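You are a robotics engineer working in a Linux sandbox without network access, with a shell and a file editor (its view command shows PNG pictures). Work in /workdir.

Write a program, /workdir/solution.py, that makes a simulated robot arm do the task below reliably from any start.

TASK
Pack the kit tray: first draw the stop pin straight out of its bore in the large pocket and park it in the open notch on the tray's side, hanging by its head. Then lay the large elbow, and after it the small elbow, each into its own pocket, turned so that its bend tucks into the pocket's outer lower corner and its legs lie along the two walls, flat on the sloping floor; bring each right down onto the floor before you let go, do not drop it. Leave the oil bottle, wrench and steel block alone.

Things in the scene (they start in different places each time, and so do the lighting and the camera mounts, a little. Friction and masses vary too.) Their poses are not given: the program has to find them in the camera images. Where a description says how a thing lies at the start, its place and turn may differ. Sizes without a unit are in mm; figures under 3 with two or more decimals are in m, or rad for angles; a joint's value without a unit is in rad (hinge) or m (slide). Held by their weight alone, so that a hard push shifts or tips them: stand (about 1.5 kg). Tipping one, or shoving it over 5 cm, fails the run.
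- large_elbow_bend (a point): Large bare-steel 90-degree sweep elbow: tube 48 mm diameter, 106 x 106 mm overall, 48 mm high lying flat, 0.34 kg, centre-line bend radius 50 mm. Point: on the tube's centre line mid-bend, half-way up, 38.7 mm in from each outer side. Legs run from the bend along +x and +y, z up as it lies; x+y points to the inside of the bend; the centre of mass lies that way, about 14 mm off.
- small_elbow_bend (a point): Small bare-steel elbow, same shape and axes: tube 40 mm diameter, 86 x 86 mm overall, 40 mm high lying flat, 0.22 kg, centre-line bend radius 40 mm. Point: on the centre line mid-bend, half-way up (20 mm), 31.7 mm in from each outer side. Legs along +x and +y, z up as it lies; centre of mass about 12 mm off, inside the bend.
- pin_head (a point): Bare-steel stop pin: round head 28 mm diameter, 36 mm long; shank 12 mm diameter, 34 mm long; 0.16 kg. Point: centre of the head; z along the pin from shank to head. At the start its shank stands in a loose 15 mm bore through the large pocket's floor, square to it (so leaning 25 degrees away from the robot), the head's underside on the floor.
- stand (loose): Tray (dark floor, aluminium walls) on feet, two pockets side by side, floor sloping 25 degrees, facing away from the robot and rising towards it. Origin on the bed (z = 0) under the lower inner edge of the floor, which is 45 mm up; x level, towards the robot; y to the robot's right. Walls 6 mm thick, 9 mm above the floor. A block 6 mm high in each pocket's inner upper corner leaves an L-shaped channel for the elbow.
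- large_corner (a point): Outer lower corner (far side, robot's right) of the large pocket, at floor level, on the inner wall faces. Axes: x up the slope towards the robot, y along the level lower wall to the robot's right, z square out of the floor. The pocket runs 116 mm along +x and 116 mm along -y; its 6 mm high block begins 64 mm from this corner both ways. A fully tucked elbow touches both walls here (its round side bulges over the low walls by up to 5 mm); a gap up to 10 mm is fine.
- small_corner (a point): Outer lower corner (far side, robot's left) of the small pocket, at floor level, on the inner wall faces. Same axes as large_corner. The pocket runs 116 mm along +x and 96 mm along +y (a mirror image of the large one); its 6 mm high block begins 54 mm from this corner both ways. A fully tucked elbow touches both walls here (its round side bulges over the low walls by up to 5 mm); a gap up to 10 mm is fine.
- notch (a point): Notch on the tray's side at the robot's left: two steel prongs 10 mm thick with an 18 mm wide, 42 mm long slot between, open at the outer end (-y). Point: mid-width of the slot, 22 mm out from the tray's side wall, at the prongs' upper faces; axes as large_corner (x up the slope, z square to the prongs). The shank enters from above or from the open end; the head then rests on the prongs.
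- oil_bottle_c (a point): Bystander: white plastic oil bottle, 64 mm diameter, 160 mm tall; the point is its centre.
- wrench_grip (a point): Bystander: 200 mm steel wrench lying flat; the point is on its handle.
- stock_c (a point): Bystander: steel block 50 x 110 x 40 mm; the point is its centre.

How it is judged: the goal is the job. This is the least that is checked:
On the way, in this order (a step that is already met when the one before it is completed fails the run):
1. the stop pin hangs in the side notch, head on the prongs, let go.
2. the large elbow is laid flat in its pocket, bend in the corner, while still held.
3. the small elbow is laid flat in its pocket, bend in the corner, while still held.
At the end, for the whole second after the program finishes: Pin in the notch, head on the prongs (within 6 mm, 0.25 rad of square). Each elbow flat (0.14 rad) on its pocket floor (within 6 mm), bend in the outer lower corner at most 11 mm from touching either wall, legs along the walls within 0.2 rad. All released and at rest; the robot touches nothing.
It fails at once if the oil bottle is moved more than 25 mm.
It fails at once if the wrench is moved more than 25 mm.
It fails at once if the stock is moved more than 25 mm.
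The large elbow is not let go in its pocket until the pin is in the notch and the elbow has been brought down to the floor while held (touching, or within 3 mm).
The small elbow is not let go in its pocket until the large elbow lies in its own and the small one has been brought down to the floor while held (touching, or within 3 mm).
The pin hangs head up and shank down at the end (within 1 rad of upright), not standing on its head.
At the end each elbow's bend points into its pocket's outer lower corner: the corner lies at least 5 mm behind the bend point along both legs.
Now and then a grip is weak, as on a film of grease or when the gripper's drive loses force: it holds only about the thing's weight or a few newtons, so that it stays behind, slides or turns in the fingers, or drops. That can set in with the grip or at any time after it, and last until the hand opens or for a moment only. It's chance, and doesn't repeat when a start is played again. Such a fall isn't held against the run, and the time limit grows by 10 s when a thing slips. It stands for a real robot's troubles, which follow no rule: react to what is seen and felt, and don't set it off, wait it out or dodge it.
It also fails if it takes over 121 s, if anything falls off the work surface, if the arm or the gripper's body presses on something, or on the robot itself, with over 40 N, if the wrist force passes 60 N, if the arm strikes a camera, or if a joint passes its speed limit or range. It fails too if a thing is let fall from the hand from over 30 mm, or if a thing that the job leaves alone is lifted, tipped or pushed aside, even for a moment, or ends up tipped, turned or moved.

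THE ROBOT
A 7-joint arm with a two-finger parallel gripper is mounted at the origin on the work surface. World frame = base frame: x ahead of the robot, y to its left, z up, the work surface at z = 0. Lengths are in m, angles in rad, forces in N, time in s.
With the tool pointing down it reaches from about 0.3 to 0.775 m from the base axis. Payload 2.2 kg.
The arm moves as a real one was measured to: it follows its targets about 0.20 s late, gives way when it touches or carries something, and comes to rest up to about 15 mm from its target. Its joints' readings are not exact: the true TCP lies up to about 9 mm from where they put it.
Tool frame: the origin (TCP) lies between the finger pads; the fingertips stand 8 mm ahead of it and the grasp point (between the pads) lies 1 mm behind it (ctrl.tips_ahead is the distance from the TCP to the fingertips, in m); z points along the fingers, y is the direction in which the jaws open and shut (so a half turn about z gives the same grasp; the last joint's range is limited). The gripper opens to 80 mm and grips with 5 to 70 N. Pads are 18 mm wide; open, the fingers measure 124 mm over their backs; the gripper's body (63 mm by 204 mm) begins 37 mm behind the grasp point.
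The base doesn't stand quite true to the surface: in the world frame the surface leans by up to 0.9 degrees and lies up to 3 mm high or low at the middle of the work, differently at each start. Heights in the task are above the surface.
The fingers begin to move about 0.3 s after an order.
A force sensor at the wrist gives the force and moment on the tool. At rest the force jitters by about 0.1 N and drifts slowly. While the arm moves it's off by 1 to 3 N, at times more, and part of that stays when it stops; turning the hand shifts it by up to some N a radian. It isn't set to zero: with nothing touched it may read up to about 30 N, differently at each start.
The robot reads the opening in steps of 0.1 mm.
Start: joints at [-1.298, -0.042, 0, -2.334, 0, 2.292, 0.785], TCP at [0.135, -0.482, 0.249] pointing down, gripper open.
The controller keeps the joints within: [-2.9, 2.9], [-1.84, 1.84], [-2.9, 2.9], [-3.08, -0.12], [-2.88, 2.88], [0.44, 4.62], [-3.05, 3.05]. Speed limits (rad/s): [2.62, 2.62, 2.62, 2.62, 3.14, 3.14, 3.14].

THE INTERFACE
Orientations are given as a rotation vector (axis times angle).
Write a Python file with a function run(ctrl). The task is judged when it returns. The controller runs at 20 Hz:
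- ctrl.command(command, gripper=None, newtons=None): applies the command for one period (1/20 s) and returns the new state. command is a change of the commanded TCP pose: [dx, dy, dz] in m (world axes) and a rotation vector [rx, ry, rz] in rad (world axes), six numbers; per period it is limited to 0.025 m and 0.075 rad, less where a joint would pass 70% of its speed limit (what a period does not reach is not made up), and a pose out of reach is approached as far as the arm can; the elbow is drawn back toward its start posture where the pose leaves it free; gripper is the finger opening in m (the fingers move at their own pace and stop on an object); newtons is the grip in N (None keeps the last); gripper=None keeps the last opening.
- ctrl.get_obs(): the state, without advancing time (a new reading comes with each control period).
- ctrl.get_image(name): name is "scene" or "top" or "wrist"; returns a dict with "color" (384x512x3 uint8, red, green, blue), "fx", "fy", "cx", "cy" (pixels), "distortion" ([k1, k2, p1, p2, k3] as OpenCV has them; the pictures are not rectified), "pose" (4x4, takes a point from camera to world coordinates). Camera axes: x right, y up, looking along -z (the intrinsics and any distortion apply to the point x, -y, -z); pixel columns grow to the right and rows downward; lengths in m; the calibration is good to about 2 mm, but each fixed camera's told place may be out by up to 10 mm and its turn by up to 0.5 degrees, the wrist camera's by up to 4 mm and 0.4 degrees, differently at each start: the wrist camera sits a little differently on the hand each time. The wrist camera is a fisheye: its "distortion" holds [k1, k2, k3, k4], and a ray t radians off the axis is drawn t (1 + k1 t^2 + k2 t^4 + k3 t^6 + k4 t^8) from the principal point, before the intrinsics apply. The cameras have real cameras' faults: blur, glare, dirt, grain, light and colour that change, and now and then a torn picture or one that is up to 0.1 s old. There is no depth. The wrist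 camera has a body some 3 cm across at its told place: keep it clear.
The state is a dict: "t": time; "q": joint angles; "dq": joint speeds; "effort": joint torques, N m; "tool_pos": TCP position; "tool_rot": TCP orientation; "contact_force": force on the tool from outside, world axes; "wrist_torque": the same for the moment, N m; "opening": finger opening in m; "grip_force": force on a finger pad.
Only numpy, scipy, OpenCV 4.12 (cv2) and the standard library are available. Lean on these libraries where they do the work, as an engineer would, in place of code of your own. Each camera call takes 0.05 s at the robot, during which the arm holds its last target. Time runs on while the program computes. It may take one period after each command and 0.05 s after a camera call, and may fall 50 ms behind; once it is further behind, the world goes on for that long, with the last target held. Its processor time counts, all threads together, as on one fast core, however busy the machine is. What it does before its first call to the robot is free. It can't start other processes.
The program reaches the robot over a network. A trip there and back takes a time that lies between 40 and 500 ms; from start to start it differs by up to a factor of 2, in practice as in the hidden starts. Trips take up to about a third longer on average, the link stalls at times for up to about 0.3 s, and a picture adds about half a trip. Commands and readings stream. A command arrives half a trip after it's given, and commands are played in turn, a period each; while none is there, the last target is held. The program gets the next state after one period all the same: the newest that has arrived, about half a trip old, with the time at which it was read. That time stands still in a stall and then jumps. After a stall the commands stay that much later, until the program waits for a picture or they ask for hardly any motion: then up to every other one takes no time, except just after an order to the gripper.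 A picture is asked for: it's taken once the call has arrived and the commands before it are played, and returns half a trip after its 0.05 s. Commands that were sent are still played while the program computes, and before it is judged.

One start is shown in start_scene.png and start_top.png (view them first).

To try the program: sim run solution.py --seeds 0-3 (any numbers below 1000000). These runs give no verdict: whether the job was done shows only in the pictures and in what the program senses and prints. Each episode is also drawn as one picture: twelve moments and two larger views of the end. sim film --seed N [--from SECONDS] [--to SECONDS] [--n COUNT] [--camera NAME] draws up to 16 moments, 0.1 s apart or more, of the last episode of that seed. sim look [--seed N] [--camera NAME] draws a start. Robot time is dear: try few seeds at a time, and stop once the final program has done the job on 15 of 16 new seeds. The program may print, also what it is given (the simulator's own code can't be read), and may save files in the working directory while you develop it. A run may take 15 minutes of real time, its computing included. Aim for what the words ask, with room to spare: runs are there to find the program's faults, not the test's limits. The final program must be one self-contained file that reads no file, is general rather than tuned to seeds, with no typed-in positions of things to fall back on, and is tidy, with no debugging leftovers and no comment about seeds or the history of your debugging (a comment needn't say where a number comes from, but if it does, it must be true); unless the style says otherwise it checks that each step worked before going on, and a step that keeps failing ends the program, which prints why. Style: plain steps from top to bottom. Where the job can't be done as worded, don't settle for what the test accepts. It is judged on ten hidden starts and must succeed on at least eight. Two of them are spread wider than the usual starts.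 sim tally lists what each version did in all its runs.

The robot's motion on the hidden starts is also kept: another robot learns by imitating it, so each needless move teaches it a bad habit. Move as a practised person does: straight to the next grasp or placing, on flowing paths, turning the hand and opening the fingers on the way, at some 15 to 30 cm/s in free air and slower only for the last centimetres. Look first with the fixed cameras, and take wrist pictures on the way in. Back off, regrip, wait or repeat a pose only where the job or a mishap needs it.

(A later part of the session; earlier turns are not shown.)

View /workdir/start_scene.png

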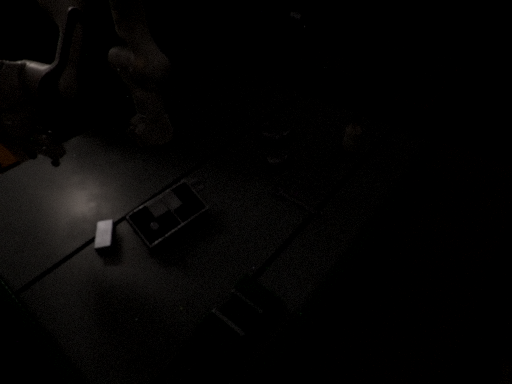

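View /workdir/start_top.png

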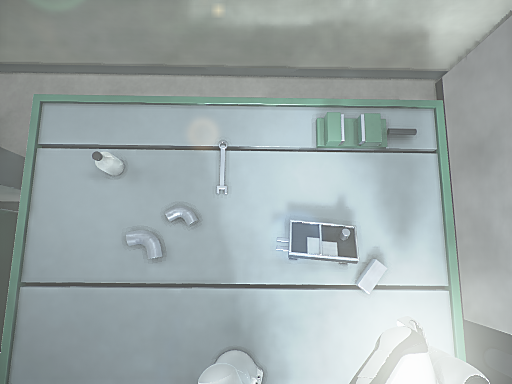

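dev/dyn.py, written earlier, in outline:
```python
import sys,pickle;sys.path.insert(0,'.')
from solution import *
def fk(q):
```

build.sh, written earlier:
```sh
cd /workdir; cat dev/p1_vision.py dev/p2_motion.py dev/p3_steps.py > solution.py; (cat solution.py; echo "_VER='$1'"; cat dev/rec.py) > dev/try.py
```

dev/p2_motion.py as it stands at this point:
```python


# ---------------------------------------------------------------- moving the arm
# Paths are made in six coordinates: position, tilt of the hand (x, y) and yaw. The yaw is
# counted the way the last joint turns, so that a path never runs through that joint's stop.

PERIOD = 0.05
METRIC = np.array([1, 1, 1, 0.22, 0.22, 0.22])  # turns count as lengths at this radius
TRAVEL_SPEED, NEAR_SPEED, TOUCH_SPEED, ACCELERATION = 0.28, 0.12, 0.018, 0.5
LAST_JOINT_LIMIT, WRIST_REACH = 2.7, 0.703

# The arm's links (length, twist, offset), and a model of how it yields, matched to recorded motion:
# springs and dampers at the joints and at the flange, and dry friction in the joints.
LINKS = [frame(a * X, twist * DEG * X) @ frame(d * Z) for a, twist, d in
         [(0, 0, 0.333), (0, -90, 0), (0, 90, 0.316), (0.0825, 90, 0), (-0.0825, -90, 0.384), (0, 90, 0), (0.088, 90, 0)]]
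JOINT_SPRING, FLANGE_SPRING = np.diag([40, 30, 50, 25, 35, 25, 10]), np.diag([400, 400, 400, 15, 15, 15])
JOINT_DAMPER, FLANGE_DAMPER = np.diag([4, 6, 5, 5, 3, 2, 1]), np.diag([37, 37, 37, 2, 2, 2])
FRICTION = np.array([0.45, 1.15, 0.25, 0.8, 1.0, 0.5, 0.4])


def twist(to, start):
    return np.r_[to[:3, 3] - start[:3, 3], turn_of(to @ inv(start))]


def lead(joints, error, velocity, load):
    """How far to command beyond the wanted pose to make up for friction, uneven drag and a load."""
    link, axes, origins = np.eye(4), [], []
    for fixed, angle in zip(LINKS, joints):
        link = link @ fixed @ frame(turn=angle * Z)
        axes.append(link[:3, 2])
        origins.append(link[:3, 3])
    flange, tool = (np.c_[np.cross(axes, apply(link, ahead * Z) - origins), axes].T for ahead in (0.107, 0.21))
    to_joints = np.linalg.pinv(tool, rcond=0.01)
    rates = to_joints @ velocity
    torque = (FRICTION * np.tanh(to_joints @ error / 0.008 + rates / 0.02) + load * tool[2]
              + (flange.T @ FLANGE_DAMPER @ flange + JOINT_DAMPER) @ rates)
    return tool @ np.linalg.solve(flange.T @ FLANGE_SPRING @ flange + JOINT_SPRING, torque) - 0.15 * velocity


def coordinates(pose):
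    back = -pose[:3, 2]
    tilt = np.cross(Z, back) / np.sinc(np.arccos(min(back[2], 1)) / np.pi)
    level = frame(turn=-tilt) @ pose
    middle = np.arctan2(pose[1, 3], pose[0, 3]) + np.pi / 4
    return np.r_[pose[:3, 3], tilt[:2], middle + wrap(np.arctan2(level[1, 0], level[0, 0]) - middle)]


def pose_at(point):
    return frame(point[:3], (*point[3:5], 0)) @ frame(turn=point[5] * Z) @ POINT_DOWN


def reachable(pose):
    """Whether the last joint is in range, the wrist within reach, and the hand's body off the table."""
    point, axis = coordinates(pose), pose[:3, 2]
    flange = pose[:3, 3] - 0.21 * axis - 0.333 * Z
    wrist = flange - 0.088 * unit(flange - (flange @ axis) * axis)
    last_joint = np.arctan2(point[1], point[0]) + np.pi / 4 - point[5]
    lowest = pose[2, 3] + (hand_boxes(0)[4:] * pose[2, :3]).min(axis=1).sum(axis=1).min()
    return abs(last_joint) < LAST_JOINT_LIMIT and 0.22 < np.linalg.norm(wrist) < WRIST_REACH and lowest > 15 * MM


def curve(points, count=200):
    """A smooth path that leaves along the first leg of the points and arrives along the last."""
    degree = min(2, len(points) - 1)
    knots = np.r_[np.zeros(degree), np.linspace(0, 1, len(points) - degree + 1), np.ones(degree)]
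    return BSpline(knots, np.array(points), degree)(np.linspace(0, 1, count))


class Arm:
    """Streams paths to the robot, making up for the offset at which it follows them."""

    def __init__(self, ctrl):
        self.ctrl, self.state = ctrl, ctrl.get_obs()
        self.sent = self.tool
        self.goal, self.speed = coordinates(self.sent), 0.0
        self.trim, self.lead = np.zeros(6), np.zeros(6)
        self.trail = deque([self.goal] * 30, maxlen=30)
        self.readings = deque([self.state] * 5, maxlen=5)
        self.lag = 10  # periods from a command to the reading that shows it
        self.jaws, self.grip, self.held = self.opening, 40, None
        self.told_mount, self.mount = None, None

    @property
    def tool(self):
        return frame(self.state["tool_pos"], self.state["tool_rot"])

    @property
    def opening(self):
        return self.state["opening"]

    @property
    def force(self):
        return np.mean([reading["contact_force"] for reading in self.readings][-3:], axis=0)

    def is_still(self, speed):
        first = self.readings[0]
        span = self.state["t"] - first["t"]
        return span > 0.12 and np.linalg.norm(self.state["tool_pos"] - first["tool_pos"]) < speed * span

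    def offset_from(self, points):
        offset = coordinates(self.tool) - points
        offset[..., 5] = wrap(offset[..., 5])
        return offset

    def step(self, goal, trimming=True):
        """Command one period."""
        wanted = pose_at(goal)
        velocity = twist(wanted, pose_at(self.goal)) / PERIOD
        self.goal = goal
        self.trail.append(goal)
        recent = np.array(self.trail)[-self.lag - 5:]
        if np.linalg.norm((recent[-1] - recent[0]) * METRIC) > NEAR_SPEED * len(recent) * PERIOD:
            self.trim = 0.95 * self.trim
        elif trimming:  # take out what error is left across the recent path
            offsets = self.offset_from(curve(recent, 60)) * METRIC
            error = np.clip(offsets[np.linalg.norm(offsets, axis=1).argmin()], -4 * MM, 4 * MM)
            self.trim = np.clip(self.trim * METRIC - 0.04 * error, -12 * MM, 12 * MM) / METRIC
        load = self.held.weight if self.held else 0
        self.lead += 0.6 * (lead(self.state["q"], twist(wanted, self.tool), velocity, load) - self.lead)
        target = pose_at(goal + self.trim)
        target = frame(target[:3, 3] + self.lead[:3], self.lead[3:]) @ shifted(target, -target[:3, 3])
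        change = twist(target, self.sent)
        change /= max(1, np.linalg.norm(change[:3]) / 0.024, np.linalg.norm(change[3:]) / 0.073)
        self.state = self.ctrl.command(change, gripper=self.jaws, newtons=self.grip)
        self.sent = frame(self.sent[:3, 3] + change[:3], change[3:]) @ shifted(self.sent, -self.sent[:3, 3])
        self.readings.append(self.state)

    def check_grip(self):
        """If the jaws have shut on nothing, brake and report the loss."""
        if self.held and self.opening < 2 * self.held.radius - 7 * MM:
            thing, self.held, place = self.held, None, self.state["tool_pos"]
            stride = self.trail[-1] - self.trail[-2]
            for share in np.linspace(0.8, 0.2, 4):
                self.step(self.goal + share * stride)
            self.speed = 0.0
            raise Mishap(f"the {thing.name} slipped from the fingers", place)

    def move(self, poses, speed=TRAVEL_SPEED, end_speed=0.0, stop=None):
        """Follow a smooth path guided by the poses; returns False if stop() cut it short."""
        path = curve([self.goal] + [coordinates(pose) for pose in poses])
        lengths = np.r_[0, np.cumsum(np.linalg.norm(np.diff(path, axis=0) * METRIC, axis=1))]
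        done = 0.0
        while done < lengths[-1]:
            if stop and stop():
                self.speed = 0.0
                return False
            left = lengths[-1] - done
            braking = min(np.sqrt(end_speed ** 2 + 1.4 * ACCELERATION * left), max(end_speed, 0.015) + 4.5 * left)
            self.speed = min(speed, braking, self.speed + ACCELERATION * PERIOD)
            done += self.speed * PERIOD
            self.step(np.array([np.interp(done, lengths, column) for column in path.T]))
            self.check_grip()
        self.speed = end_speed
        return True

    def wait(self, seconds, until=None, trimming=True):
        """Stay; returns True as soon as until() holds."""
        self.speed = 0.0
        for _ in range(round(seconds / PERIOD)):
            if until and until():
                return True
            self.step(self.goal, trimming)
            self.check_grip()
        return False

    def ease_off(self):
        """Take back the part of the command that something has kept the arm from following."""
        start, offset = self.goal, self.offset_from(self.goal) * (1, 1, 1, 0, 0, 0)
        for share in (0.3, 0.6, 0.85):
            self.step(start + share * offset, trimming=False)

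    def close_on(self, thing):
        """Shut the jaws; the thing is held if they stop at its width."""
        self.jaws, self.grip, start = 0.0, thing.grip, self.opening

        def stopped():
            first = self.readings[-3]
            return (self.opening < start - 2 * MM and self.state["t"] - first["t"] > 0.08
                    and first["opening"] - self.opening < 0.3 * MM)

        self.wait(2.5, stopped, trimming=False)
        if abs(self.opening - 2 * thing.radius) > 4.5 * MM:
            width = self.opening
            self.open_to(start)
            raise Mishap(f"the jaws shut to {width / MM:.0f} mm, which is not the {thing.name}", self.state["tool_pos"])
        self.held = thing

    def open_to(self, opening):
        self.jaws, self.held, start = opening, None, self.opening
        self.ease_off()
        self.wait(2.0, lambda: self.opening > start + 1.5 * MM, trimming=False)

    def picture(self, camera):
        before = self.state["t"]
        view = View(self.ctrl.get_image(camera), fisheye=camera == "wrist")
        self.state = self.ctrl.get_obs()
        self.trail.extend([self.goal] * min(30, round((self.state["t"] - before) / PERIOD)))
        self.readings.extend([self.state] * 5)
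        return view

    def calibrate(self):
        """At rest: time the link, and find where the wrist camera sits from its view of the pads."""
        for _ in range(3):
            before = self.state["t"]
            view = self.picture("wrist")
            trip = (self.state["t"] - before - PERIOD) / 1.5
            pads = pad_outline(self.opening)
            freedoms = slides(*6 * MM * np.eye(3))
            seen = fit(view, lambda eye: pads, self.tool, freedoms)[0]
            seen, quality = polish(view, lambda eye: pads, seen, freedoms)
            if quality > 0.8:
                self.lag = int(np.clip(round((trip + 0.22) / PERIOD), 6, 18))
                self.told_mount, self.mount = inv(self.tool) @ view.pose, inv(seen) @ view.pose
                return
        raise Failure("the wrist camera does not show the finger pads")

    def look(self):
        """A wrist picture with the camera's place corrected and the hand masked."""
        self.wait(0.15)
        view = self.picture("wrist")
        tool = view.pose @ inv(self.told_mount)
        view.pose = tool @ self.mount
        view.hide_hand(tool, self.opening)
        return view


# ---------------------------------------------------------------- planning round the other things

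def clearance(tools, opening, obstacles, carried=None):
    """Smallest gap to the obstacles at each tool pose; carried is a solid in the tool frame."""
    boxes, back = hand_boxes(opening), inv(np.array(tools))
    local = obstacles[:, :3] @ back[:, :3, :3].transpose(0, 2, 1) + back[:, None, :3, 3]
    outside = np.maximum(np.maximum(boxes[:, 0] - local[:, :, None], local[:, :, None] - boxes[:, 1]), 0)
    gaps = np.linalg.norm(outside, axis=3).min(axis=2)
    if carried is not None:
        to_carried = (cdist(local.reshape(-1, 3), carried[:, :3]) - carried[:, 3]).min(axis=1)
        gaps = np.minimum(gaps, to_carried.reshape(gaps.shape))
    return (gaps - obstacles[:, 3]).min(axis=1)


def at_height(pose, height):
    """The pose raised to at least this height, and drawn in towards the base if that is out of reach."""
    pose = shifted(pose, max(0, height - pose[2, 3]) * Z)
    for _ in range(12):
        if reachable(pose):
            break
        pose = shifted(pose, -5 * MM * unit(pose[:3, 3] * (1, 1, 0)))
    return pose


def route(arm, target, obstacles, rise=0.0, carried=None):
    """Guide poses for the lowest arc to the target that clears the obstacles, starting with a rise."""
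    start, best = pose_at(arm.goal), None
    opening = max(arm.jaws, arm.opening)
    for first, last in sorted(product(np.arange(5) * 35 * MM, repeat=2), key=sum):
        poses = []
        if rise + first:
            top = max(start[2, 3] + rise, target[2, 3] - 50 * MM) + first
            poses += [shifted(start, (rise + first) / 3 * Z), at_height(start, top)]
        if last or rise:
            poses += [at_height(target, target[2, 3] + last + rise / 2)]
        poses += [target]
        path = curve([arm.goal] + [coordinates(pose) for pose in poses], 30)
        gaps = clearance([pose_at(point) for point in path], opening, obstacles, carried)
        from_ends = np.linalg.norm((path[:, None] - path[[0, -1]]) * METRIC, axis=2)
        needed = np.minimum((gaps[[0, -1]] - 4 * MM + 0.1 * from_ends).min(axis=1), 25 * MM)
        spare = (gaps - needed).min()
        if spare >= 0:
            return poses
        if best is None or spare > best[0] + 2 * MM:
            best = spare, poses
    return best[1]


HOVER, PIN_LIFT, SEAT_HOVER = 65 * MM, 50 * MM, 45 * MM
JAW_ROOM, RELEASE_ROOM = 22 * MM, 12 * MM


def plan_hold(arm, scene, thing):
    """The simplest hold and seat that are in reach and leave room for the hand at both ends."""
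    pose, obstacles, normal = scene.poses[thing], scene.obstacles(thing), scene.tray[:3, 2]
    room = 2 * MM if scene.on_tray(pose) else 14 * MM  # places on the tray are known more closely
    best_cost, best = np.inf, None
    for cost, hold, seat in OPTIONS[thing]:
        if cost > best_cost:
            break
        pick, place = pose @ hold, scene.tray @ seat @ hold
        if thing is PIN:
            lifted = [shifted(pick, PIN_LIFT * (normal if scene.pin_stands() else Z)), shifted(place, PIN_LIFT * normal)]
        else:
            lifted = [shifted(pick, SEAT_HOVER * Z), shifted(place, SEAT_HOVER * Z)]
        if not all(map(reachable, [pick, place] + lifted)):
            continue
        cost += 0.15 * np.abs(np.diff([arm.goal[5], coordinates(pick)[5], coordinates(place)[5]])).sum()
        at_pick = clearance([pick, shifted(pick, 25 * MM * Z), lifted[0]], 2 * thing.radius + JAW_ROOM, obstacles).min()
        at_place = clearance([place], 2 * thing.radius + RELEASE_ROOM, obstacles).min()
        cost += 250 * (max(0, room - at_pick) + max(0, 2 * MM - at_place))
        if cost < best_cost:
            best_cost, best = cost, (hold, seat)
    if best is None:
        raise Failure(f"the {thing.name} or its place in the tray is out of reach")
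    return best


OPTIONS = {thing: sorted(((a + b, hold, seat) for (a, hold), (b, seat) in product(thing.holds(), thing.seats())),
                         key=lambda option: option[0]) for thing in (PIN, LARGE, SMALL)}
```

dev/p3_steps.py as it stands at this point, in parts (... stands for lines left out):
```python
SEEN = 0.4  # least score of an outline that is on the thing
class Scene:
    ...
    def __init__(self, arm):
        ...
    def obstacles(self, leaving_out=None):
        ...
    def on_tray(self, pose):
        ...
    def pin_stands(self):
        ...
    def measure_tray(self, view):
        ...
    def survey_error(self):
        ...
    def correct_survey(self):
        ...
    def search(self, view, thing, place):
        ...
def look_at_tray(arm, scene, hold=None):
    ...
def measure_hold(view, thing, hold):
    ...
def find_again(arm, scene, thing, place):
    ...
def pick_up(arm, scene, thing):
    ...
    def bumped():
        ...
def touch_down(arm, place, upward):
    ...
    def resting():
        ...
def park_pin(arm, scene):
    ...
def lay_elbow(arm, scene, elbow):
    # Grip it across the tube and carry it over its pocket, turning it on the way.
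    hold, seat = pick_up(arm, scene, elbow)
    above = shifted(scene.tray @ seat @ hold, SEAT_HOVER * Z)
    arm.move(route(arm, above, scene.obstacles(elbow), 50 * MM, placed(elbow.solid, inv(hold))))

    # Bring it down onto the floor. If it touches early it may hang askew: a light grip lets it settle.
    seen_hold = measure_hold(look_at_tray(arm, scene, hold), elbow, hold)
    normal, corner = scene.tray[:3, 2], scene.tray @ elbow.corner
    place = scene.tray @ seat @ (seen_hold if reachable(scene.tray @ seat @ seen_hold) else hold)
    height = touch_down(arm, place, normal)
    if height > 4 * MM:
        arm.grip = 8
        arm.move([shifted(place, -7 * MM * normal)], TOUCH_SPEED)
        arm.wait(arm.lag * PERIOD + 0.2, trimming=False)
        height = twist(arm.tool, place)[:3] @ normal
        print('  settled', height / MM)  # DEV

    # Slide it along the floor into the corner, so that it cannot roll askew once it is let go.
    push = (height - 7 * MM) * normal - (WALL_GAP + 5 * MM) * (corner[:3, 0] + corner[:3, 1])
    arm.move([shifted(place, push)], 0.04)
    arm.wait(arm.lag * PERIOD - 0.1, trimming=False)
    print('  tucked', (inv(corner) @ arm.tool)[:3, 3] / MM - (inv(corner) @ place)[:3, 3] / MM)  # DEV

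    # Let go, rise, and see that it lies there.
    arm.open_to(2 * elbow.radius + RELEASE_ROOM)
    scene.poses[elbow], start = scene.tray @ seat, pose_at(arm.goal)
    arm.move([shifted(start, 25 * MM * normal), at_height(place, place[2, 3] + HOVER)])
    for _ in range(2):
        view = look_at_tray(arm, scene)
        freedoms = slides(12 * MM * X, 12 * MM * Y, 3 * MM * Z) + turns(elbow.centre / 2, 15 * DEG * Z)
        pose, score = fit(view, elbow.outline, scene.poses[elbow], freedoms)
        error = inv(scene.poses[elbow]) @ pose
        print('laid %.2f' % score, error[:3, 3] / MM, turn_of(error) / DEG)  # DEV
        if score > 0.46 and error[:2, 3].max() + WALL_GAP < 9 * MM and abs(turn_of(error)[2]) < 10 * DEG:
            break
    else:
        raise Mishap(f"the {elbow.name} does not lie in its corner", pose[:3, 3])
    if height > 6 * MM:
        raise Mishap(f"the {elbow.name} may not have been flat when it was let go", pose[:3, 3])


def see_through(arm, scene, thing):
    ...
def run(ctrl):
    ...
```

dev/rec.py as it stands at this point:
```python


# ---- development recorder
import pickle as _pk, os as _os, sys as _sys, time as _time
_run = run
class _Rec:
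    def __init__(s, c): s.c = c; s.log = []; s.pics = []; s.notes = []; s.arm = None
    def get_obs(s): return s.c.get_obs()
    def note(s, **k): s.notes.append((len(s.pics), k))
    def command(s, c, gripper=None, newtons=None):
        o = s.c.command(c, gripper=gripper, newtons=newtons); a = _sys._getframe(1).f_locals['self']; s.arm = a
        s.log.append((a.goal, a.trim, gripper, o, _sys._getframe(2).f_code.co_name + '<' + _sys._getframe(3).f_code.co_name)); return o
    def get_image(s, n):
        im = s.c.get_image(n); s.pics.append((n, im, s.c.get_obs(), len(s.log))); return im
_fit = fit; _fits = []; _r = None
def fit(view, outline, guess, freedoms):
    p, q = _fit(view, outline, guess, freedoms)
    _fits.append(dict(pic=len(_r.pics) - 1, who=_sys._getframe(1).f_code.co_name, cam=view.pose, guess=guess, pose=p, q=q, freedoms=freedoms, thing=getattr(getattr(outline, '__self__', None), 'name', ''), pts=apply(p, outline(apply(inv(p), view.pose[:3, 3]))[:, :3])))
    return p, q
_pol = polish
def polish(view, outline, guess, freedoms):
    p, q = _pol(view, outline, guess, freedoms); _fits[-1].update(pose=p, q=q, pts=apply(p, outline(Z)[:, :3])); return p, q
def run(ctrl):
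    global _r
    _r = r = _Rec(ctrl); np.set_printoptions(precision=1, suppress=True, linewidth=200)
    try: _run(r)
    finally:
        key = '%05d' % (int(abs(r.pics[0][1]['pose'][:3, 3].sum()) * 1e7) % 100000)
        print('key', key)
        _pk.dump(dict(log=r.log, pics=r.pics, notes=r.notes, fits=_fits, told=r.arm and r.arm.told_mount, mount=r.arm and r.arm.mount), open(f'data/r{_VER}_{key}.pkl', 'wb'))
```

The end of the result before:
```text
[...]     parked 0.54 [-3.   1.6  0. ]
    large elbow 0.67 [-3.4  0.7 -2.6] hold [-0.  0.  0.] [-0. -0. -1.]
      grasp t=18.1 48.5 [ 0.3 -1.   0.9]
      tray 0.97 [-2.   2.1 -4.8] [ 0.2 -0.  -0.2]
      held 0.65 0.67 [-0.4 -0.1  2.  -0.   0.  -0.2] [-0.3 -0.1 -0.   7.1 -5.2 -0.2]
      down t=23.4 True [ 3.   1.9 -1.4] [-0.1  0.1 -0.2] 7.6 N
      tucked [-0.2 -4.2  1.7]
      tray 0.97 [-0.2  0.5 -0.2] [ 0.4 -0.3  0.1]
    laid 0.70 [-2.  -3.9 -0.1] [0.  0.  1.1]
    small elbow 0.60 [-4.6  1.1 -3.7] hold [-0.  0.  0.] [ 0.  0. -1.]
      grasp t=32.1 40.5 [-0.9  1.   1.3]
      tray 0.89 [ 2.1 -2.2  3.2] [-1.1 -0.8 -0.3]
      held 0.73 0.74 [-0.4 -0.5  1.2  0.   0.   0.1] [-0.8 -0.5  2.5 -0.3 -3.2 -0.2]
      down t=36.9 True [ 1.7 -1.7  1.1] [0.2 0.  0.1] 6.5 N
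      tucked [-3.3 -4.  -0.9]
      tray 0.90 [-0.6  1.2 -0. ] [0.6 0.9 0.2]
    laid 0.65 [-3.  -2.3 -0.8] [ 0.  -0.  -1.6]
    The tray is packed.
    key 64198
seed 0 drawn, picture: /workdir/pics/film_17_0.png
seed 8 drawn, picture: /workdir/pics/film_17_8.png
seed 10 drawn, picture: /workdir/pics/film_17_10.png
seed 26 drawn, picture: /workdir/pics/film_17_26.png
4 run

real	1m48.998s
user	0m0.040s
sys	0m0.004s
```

```bash
cd /workdir; cat > dev/flow.py <<'E'
import sys;sys.path.insert(0,'dev')
from dyn import *
d=pickle.load(open(sys.argv[1],'rb'));L=d['log'];t=np.array([l[3]['t'] for l in L]);P=np.array([l[3]['tool_pos'] for l in L])
tt=np.arange(0,t[-1],.05);P=np.array([np.interp(tt,t,p) for p in P.T]).T;F=np.array([np.interp(tt,t,[l[3]['contact_force'][j]-L[0][3]['contact_force'][j] for l in L]) for j in range(3)])
plot([('speed',[np.linalg.norm(np.gradient(P,.05,axis=0),axis=1)]),('z',[P[:,2]]),('xy',[P[:,0],P[:,1]]),('open',[np.interp(tt,t,[l[3]['opening'] for l in L])]),('F',list(F)),('q7',[np.interp(tt,t,[l[3]['q'][6] for l in L])])],tt,'pics/m.png',180)
print([(L[i][4],round(t[i+1]-t[i],2)) for i in np.where(np.diff(t)>.16)[0]])
E
python3 dev/flow.py data/rc_21401.pkl; sim film --seed 26 --from 15.5 --to 21 --n 12 --camera scene
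```

View /workdir/pics/m.png

View /workdir/pics/film_17_26.png

```text
[('wait<look', np.float64(0.73)), ('wait<look', np.float64(0.6)), ('wait<look', np.float64(0.67)), ('wait<look', np.float64(0.67)), ('wait<look', np.float64(0.6)), ('wait<look', np.float64(0.67)), ('wait<look', np.float64(0.6)), ('wait<look', np.float64(0.73))]
picture: /workdir/pics/part_2_26.png
```

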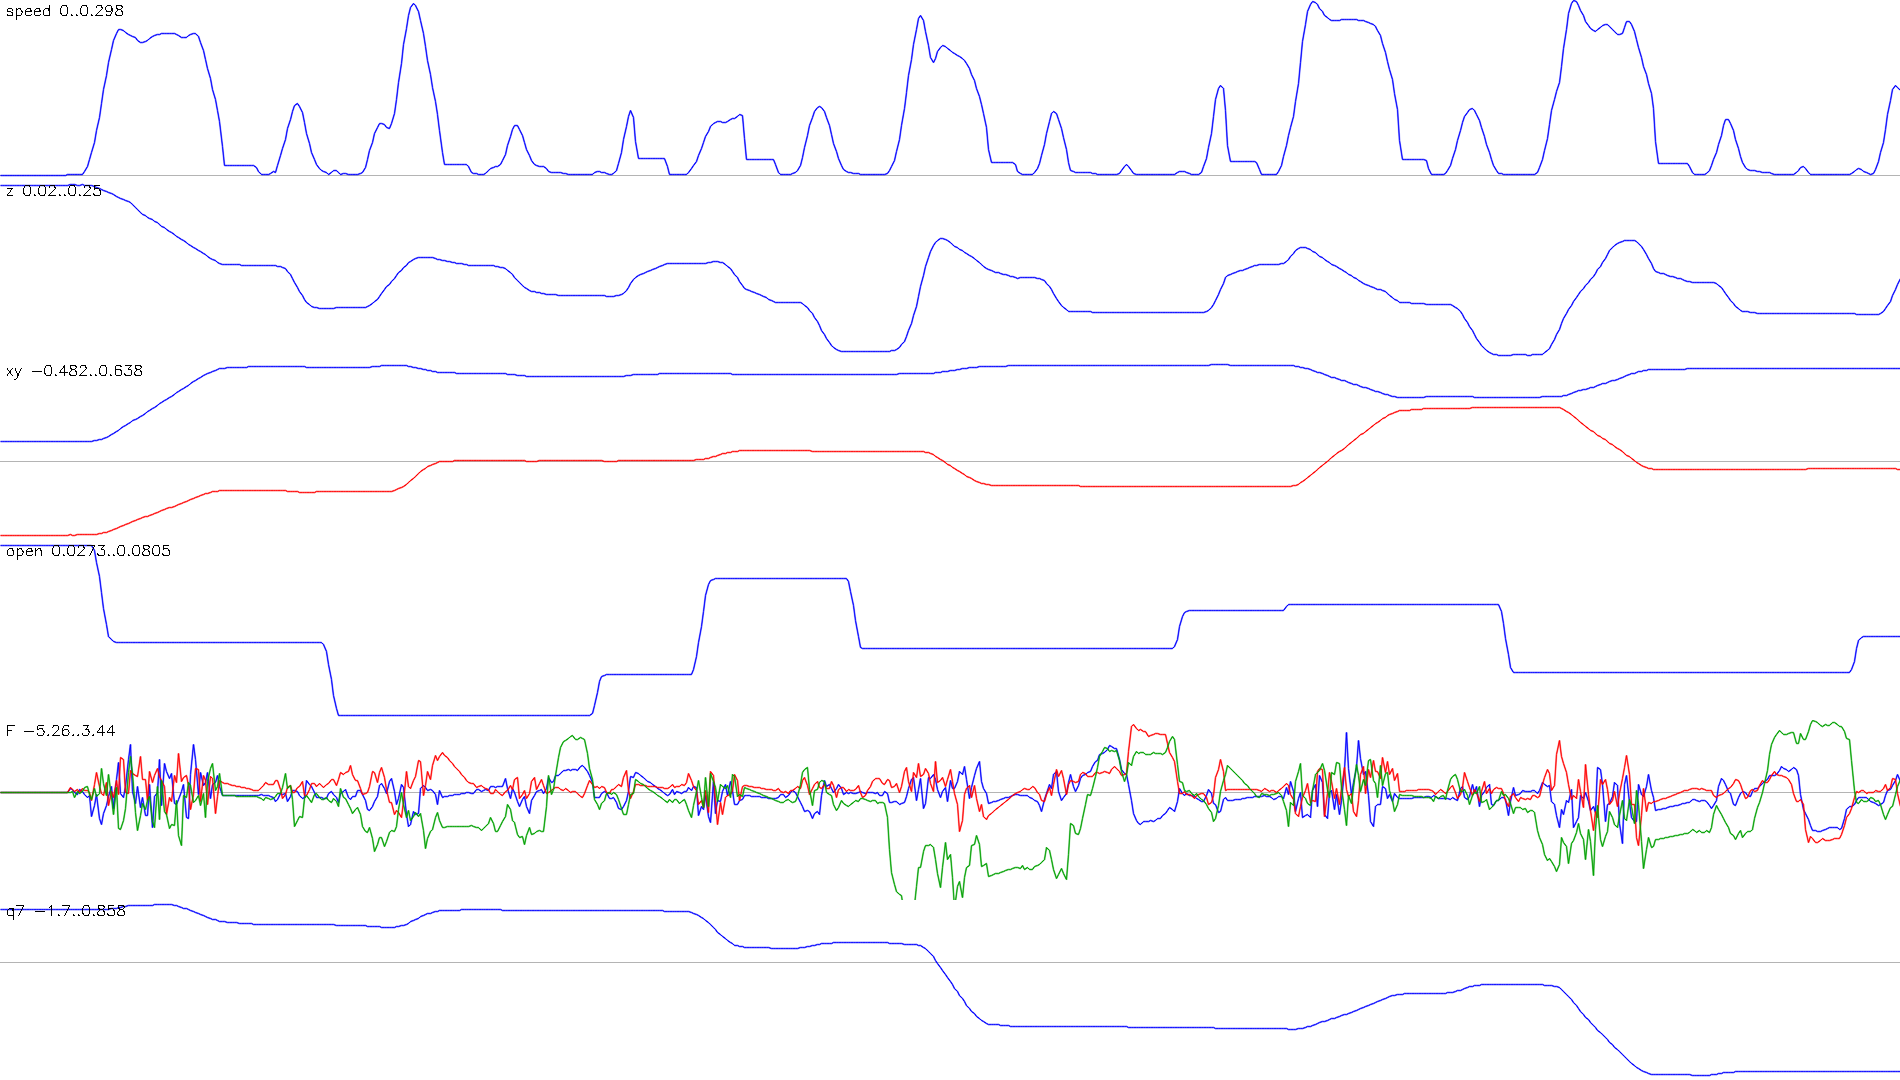

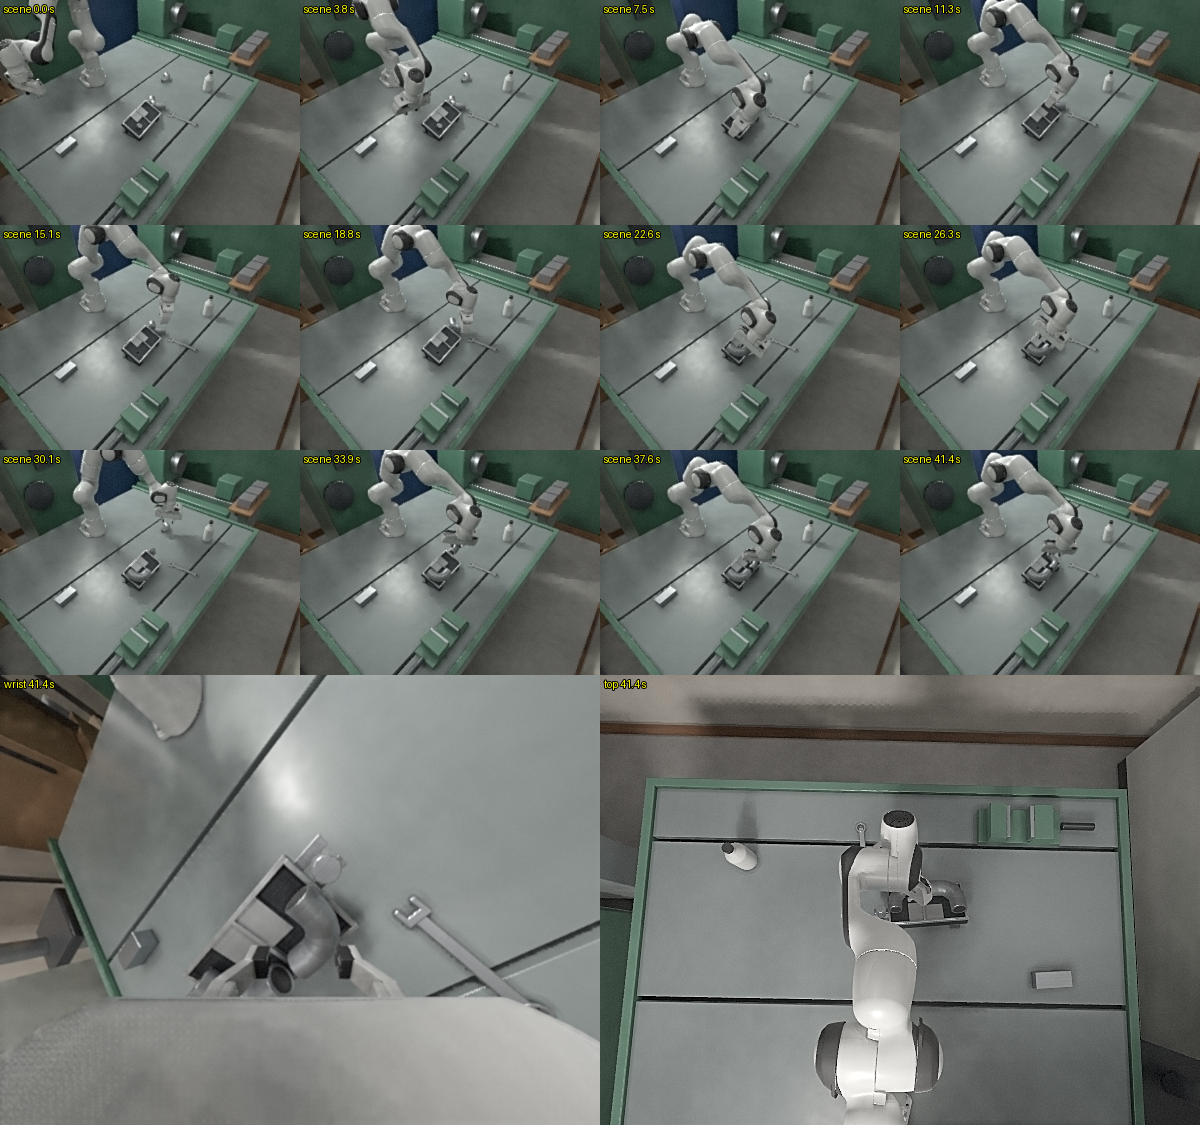

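```bash
cd /workdir; python3 - <<'E'
s=open('dev/p2_motion.py').read()
s=s.replace("0.28, 0.12, 0.018, 0.5","0.28, 0.14, 0.026, 0.55")
s=s.replace('''        self.jaws, self.held, start = opening, None, self.opening
        self.ease_off()
        self.wait(2.0, lambda: self.opening > start + 1.5 * MM, trimming=False)
''','''        """Open the jaws, easing off any pressure while they start to move."""
        self.jaws, self.held = opening, None
        self.ease_off()
        self.wait(0.3, trimming=False)
''')
open('dev/p2_motion.py','w').write(s)
s=open('dev/p3_steps.py').read()
s=s.replace('''    push = (height - 7 * MM) * normal - (WALL_GAP + 5 * MM) * (corner[:3, 0] + corner[:3, 1])
    arm.move([shifted(place, push)], 0.04)
    arm.wait(arm.lag * PERIOD - 0.1, trimming=False)
''','''    outward = -np.sign(scene.tray[:3, 1] @ (corner[:3, 0] + corner[:3, 1]))
    push = scene.tray[:3, :3] @ (-WALL_GAP - 3 * MM, outward * (WALL_GAP + 7 * MM), height - 7 * MM)
    arm.move([shifted(place, push)], 0.05)
    arm.wait(arm.lag * PERIOD - 0.15, trimming=False)
''')
open('dev/p3_steps.py','w').write(s)
s=open('dev/rec.py').read()
s=s.replace("        o = s.c.command(c, gripper=gripper, newtons=newtons); a = _sys._getframe(1).f_locals['self']; s.arm = a\n","""        a = _sys._getframe(1).f_locals['self']; s.arm = a; g = gripper
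        if _DROP:
            k = int(abs(s.pics[0][1]['pose'][:3, 3].sum()) * 1e7) % 100000; plan = s.__dict__.setdefault('plan', dict(zip((PIN, LARGE, SMALL), _DROP[k])))
            s.n = s.n + 1 if a.held else 0
            if a.held and plan.get(a.held) and s.n > plan[a.held] * 20: print('INJECT', a.held.name, a.goal[:3] * 1e3); s.drop = (len(s.log), 2 * a.held.radius); plan[a.held] = None
            if s.drop and gripper == 0: g = s.drop[1] + .008
            elif s.drop: s.drop = None
        o = s.c.command(c, gripper=g, newtons=newtons)
        if s.drop and o['opening'] > s.drop[1] + .006: o = dict(o, opening=0.01)
""").replace("s.arm = None","s.arm = None; s.n = 0; s.drop = None")
open('dev/rec.py','w').write(s)
s=open('dev/build.sh').read().replace('''echo "_VER='$1'"''','''echo "_VER='$1'; _DROP=${2:-None}"''');open('dev/build.sh','w').write(s)
E
sh dev/build.sh d "{80771:(0.05,1.2,2.4),13354:(0.8,2.2,3.0),20770:(1.4,3.2,1.6)}"; time sim run dev/try.py --seeds 4,9,6 | grep -v "^      tray"
```

```text
seed 4: ran (53.92 s, 3.18 s of it while the program computed)
  peaks (forces smoothed over 0.04 s; joint_speed as a share of its limit): {'wrist_N': 5.0, 'joint_speed': 0.43}
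  printed:
    survey 1.53 0.68 1.49
    stop pin 0.70 [ 0.2  0.1 -0.1] hold [ 0.  0. 25.] [ 0.  0. -1.]
      grasp t=6.7 27.3 [ 1.3 -1.1  1.1]
    INJECT stop pin [ 580.2 -330.4   97. ]
    7.6 s: the stop pin slipped from the fingers
       cand False [ 356. -318.] 1.44 0.32
       cand False [ 356. -318.] 1.44 0.41
       cand False [ 365. -261.] 1.42 0.34
       cand False [ 365. -261.] 1.42 0.41
       cand False [467. -63.] 1.42 0.51
       cand False [467. -63.] 1.42 0.61
       cand False [ 428. -225.] 1.41 0.47
       cand False [ 428. -225.] 1.41 0.52
       cand True [ 542. -210.] 1.47 0.73
       cand True [ 542. -210.] 1.47 0.40
       cand True [ 593. -258.] 1.20 0.39
       cand True [ 593. -258.] 1.20 0.48
       cand True [ 485. -354.] 1.13 0.45
       cand True [ 485. -354.] 1.13 0.41
       cand True [ 608. -336.] 1.12 0.43
       cand True [ 608. -336.] 1.12 0.43
       hole 0.81
       hole 0.37
      found 0.81 [ 566.9 -328.8   69.5] [ 0.4 -0.1  0.9]
    stop pin 0.70 [ 0.5 -0.1 -0.3] hold [ 0.  0. 25.] [ 0.  0. -1.]
      grasp t=13.5 27.3 [ 1.2 -0.8 -0.2]
      held 0.57 0.58 [ 2.2 -0.3 -1.4 -0.   0.  -0. ] [ 2.1 -0.3 -1.1 -0.  -0.7 -0. ]
      down t=18.2 True [-0.1  0.2  2.7] [-0.4  0.4  0. ] 4.2 N
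    parked 0.53 [-4.6  1.  -0. ]
    large elbow 0.64 [-3.5  6.1 -1.3] hold [-0.  0.  0.] [-0. -0. -1.]
      grasp t=24.4 48.7 [0.8 0.6 0.8]
    INJECT large elbow [584.2 -69.3 181.5]
    26.5 s: the large elbow slipped from the fingers
       cand False [569.  78.] 0.98 0.50
       cand False [416. -30.] 0.87 0.27
       cand False [ 578. -390.] 0.67 0.47
       cand False [797. -75.] 0.65 0.41
       cand True [ 584. -195.] 0.67 0.51
       cand True [ 527. -237.] 0.51 0.44
       cand True [ 617. -300.] 0.43 0.36
       cand True [ 593. -378.] 0.40 0.23
      found 0.50 [565.3  83.8  34.9] [0. 0. 1.]
    large elbow 0.66 [-8.3  8.5 -1.7] hold [-0.  0.  0.] [-0. -0. -1.]
      grasp t=33.0 48.6 [-0.5 -0.1 -0.2]
      held 0.70 0.71 [-0.8  0.8 -0.2 -0.   0.  -1.3] [ 0.1 -0.1 -1.4  1.2 -4.4  0.2]
      down t=37.9 True [ 3.3  0.5 -0.5] [-0.2  0.1  0.1] 4.6 N
      tucked [-0.1 -3.7  0.5]
    laid 0.69 [-2.4 -2.5  1.1] [ 0.  -0.  -0.3]
    small elbow 0.65 [-7.3  6.9 -4.2] hold [-0.  0.  0.] [-0. -0. -1.]
      grasp t=46.6 41.2 [-0.5 -0.4 -0.2]
    INJECT small elbow [ 609.6 -187.6  130.7]
      held 0.41 0.51 [ 0.2 -0.5 -1.4 -0.  -0.   0.7] [ 1.1 -2.9 -5.3  4.2  9.2  4.1]
    50.3 s: the small elbow slipped from the fingers
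       cand False [788.   3.] 0.75 0.36
       cand False [ 650. -249.] 0.69 0.52
       cand False [ 800. -279.] 0.69 0.73
       cand False [ 791. -150.] 0.64 0.31
       cand True [ 515. -189.] 0.87 0.53
       cand True [ 629. -237.] 0.74 0.47
       cand True [ 554. -228.] 0.74 0.57
       cand True [ 497. -276.] 0.52 0.49
      found 0.69 [ 800.1 -278.3   29.3] [0. 0. 1.]
    Stopped: the small elbow or its place in the tray is out of reach.
    key 80771
seed 9: ran (72.95 s, 3.38 s of it while the program computed)
  peaks (forces smoothed over 0.04 s; joint_speed as a share of its limit): {'wrist_N': 14.89, 'joint_speed': 0.57}
  printed:
    survey 1.53 0.55 1.13
    stop pin 0.72 [ 0.2  0.  -0.1] hold [ 0.  0. 25.] [ 0.  0. -1.]
      grasp t=6.9 27.3 [ 0.2 -1.6  1.8]
    INJECT stop pin [ 522.5 -114.9  145.4]
    8.7 s: the stop pin slipped from the fingers
       cand False [695.  30.] 2.03 0.71
       cand False [695.  30.] 2.03 0.59
       cand False [ 350. -174.] 1.83 0.49
       cand False [ 350. -174.] 1.83 0.51
       cand False [350.  90.] 1.53 0.40
       cand False [350.  90.] 1.53 0.57
       cand False [323.  -9.] 1.46 0.47
       cand False [323.  -9.] 1.46 0.47
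       cand True [506. -93.] 1.33 0.45
       cand True [506. -93.] 1.33 0.52
       cand True [ 440. -144.] 1.24 0.50
       cand True [ 440. -144.] 1.24 0.46
       cand True [ 521. -210.] 1.15 0.46
       cand True [ 521. -210.] 1.15 0.40
       cand True [410. -36.] 1.11 0.43
       cand True [410. -36.] 1.11 0.46
       hole 0.32
       hole 0.44
      found 0.86 [704.8  24.5  15.5] [-0.2 -1.   0. ]
    stop pin 0.53 [-10.3   1.4  -0.2] hold [ 4.  0. 18.] [-0.7 -0.  -0.7]
      grasp t=15.6 27.1 [ 0.8 -1.  -0.1]
      held 0.56 0.54 [-2.9  1.2 -1.1  0.   0.   0. ] [-1.5  0.8 -0.7  0.   3.4  0. ]
      down t=20.8 True [-28.1  -1.4 -23. ] [-0.1 -1.1  0.3] 7.7 N
      held 0.61 0.62 [-0.6  0.  -0.1 -0.  -0.  -0. ] [-1.  -0.  -0.  -0.   1.9 -0. ]
      down t=25.1 True [-4.1  0.7  0.1] [ 0.2 -1.5 -0.5] 6.4 N
    parked 0.52 [-7.9 -2.  -0. ]
    large elbow 0.61 [-5.2 -6.7 -0.3] hold [-0.  0.  0.] [-0. -0. -1.]
      grasp t=33.6 48.3 [0.  1.1 0.1]
    INJECT large elbow [ 517.8 -127.6  182.2]
    36.7 s: the large elbow slipped from the fingers
       cand False [ 656. -213.] 1.68 0.55
       cand False [ 395. -195.] 0.83 0.37
       cand False [446.  96.] 0.78 0.40
       cand False [ 443. -255.] 0.74 0.39
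       cand True [467. -81.] 0.83 0.56
       cand True [ 500. -141.] 0.71 0.59
       cand True [ 434. -150.] 0.61 0.56
       cand True [419. -48.] 0.58 0.34
      found 0.65 [ 658.3 -207.3   27. ] [0. 0. 1.]
    large elbow 0.51 [-6.5  3.7 -1.4] hold [-0.  0.  0.] [ 0.2 -0.2 -0.9]
      grasp t=42.9 49.1 [-0.3 -1.5 -0.3]
      held 0.39 0.65 [ 1.  -1.4 -3.1 -0.  -0.   1.9] [-0.5 -1.4  2.4 -3.8  2.1 -0.8]
      down t=46.9 True [1.2 3.  0.1] [-0.3  0.3  0.1] 6.1 N
      tucked [-2.4 -3.8  0.3]
    laid 0.65 [ 0.7 -5.3  0.4] [ 0.  -0.   2.9]
    small elbow 0.60 [-3.3 -1.8  1.2] hold [-0.  0.  0.] [ 0.  0. -1.]
      grasp t=54.8 40.8 [-0.5  0.4  0.9]
      held 0.68 0.68 [ 0.4 -1.2  1.5  0.   0.   1.6] [ 0.4 -1.2  0.7  0.4  1.6  1.6]
    INJECT small elbow [496.4 -26.7  73.1]
      down t=59.0 True [ 2.1 -2.  -0.4] [ 0.2  0.  -0. ] 5.0 N
    59.3 s: the small elbow slipped from the fingers
       cand False [791. -21.] 1.00 0.52
       cand False [299.  99.] 0.90 0.41
       cand False [326.   6.] 0.90 0.41
       cand False [464.  12.] 0.83 0.42
       cand True [497. -30.] 1.51 0.62
       cand True [ 422. -147.] 0.89 0.57
       cand True [407.   3.] 0.80 0.33
       cand True [ 470. -111.] 0.76 0.43
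      found 0.70 [505.1 -25.3  79.9] [0.4 0.1 0.9]
    small elbow 0.53 [-1.2  0.1 -2.5] hold [-0.  0.  0.] [ 0.  0. -1.]
      grasp t=65.0 40.9 [0.4 0.4 2.1]
      held 0.60 0.62 [ 0.1 -1.2  1.2 -0.   0.   1.3] [-0.5 -1.5  1.6 -0.7  3.1  1. ]
      down t=68.4 True [ 1.7 -2.1 -0.3] [0.7 0.2 0.1] 5.5 N
      tucked [-3.7 -5.6  0.6]
    laid 0.61 [-4.2 -0.8 -1.2] [ 0.  -0.  -3.5]
    The tray is packed.
    key 13354
seed 6: ran (71.82 s, 4.47 s of it while the program computed)
  peaks (forces smoothed over 0.04 s; joint_speed as a share of its limit): {'wrist_N': 6.29, 'joint_speed': 0.59}
  printed:
    survey 1.54 0.63 1.19
    stop pin 0.66 [-0.2 -0.3  0.1] hold [ 0.  0. 25.] [ 0.  0. -1.]
      grasp t=6.0 27.3 [ 1.4 -0.5  1.4]
    INJECT stop pin [556.7 -75.9 156. ]
    8.1 s: the stop pin slipped from the fingers
       cand False [599. -60.] 1.63 0.54
       cand False [599. -60.] 1.63 0.45
       cand False [ 407. -141.] 1.48 0.44
       cand False [ 407. -141.] 1.48 0.49
       cand False [725. -39.] 1.46 0.54
       cand False [725. -39.] 1.46 0.47
       cand False [ 590. -123.] 1.36 0.54
       cand False [ 590. -123.] 1.36 0.47
       cand True [ 596. -117.] 1.45 0.56
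       cand True [ 596. -117.] 1.45 0.46
       cand True [ 563. -183.] 1.27 0.43
       cand True [ 563. -183.] 1.27 0.48
       cand True [ 560. -303.] 1.22 0.39
       cand True [ 560. -303.] 1.22 0.44
       cand True [ 506. -135.] 1.06 0.41
       cand True [ 506. -135.] 1.06 0.40
       hole 0.37
       hole 0.42
      found 0.64 [598.4 -60.6  17.6] [1.  0.2 0. ]
    stop pin 0.44 [-4.1 -0.7 -0.8] hold [ 4.  0. 18.] [-0.8  0.  -0.6]
      grasp t=13.9 27.3 [-1.2  0.9 -0. ]
      held 0.49 0.54 [ 2.8 -0.1 -0.3  0.  -0.   0. ] [ 1.5 -0.1  5.5  0.   6.8  0. ]
      down t=18.2 True [ 3.  -1.6 -0.9] [ 0.1  0.3 -0.3] 2.2 N
    parked 0.63 [-0.3 -0.8  0. ]
    large elbow 0.48 [ 8.3 -3.1  1. ] hold [-0.  0.  0.] [-0. -0. -1.]
      grasp t=25.5 48.6 [-1.  -0.4  0.6]
    INJECT large elbow [ 558.  -260.3  151.3]
    29.5 s: the large elbow slipped from the fingers
       cand False [ 788. -216.] 1.15 0.50
       cand False [ 389. -237.] 0.99 0.41
       cand False [ 347. -318.] 0.99 0.28
       cand False [ 521. -315.] 0.90 0.35
       cand True [ 557. -264.] 1.42 0.56
       cand True [ 503. -168.] 0.81 0.43
       cand True [ 515. -222.] 0.71 0.38
       cand True [ 560. -159.] 0.49 0.51
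      found 0.62 [ 567.6 -264.5   87.4] [ 0.4 -0.1  0.9]
    large elbow 0.56 [ 2.1  1.4 -1.5] hold [-0.  0.  0.] [-0. -0. -1.]
      grasp t=35.0 48.2 [ 0.  -0.6 -0.2]
      held 0.53 0.52 [-1.  -0.6 -0.7  0.   0.  -0.3] [-1.6 -0.5  2.9  6.4  1.6 -0.8]
      down t=37.9 True [-1.   1.6 -3.2] [-0.5 -0.5  0. ] 3.9 N
      tucked [-3.3 -3.5  3.3]
    laid 0.57 [-1.3 -4.4  1. ] [ 0.  -0.   1.2]
    small elbow 0.52 [6.  2.3 1.4] hold [-0.  0.  0.] [ 0.  0. -1.]
      grasp t=45.8 41.3 [-0.4  0.5  1.1]
    INJECT small elbow [567.7 -44.9 154.9]
    48.2 s: the small elbow slipped from the fingers
       cand False [ 608. -135.] 0.82 0.41
       cand False [ 794. -144.] 0.79 0.42
       cand False [296.  24.] 0.77 0.72
       cand False [ 746. -111.] 0.69 0.35
       cand True [ 488. -138.] 0.83 0.48
       cand True [ 470. -222.] 0.70 0.53
       cand True [ 545. -144.] 0.61 0.51
       cand True [ 599. -201.] 0.48 0.47
      found 0.69 [289.9  30.2  26.2] [0. 0. 1.]
    small elbow 0.30 [12.2 -1.  -0.1] hold [-0.  0.  0.] [-0.1  0.1 -1. ]
    small elbow 0.28 [ 7.9  0.5 -0.6] hold [-0.  0.  0.] [-0.1  0.1 -1. ]
    53.8 s: the small elbow is not where it was seen
       cand False [ 299. -117.] 0.66 0.36
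       cand False [ 305. -222.] 0.64 0.48
       cand False [515. -42.] 0.55 0.28
       cand False [350. -90.] 0.54 0.32
       cand True [ 551. -129.] 0.54 0.58
       cand True [482. -87.] 0.28 0.55
       cand True [ 200. -600.] -inf 0.00
       cand True [ 200. -600.] -inf 0.00
      found 0.51 [ 559.6 -123.1   84.1] [ 0.5 -0.2  0.9]
    small elbow 0.41 [ -2.  -15.9  -1.3] hold [-0.  0.  0.] [ 0.  0. -1.]
    61.1 s: the jaws shut to 0 mm, which is not the small elbow
       cand False [ 740. -117.] 0.74 0.36
       cand False [668.   3.] 0.73 0.35
       cand False [ 365. -195.] 0.73 0.31
       cand False [ 782. -225.] 0.71 0.46
       cand True [ 476. -183.] 0.77 0.41
       cand True [ 575. -132.] 0.59 0.44
       cand True [ 482. -126.] 0.45 0.47
       cand True [ 467. -297.] 0.35 0.50
      found 0.42 [ 788.9 -210.    24.9] [0. 0. 1.]
       cand False [ 794. -228.] 0.82 0.36
       cand False [ 614. -138.] 0.77 0.42
       cand False [ 713. -123.] 0.61 0.35
       cand False [ 647. -294.] 0.61 0.34
       cand True [ 485. -138.] 0.82 0.44
       cand True [ 470. -231.] 0.81 0.49
       cand True [ 542. -144.] 0.74 0.51
       cand True [ 602. -138.] 0.54 0.37
      found 0.47 [ 549.7 -145.4   97.1] [0.4 0.  0.9]
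    small elbow 0.45 [ 2.   1.5 -1.3] hold [-0.  0.  0.] [-0. -0. -1.]
    70.4 s: the jaws shut to 0 mm, which is not the small elbow
    Stopped: the small elbow could not be placed in four tries.
    key 20770
seed 4 drawn, picture: /workdir/pics/film_20_4.png
seed 6 drawn, picture: /workdir/pics/film_20_6.png
seed 9 drawn, picture: /workdir/pics/film_20_9.png
3 run

real	2m17.931s
user	0m0.035s
sys	0m0.008s
```

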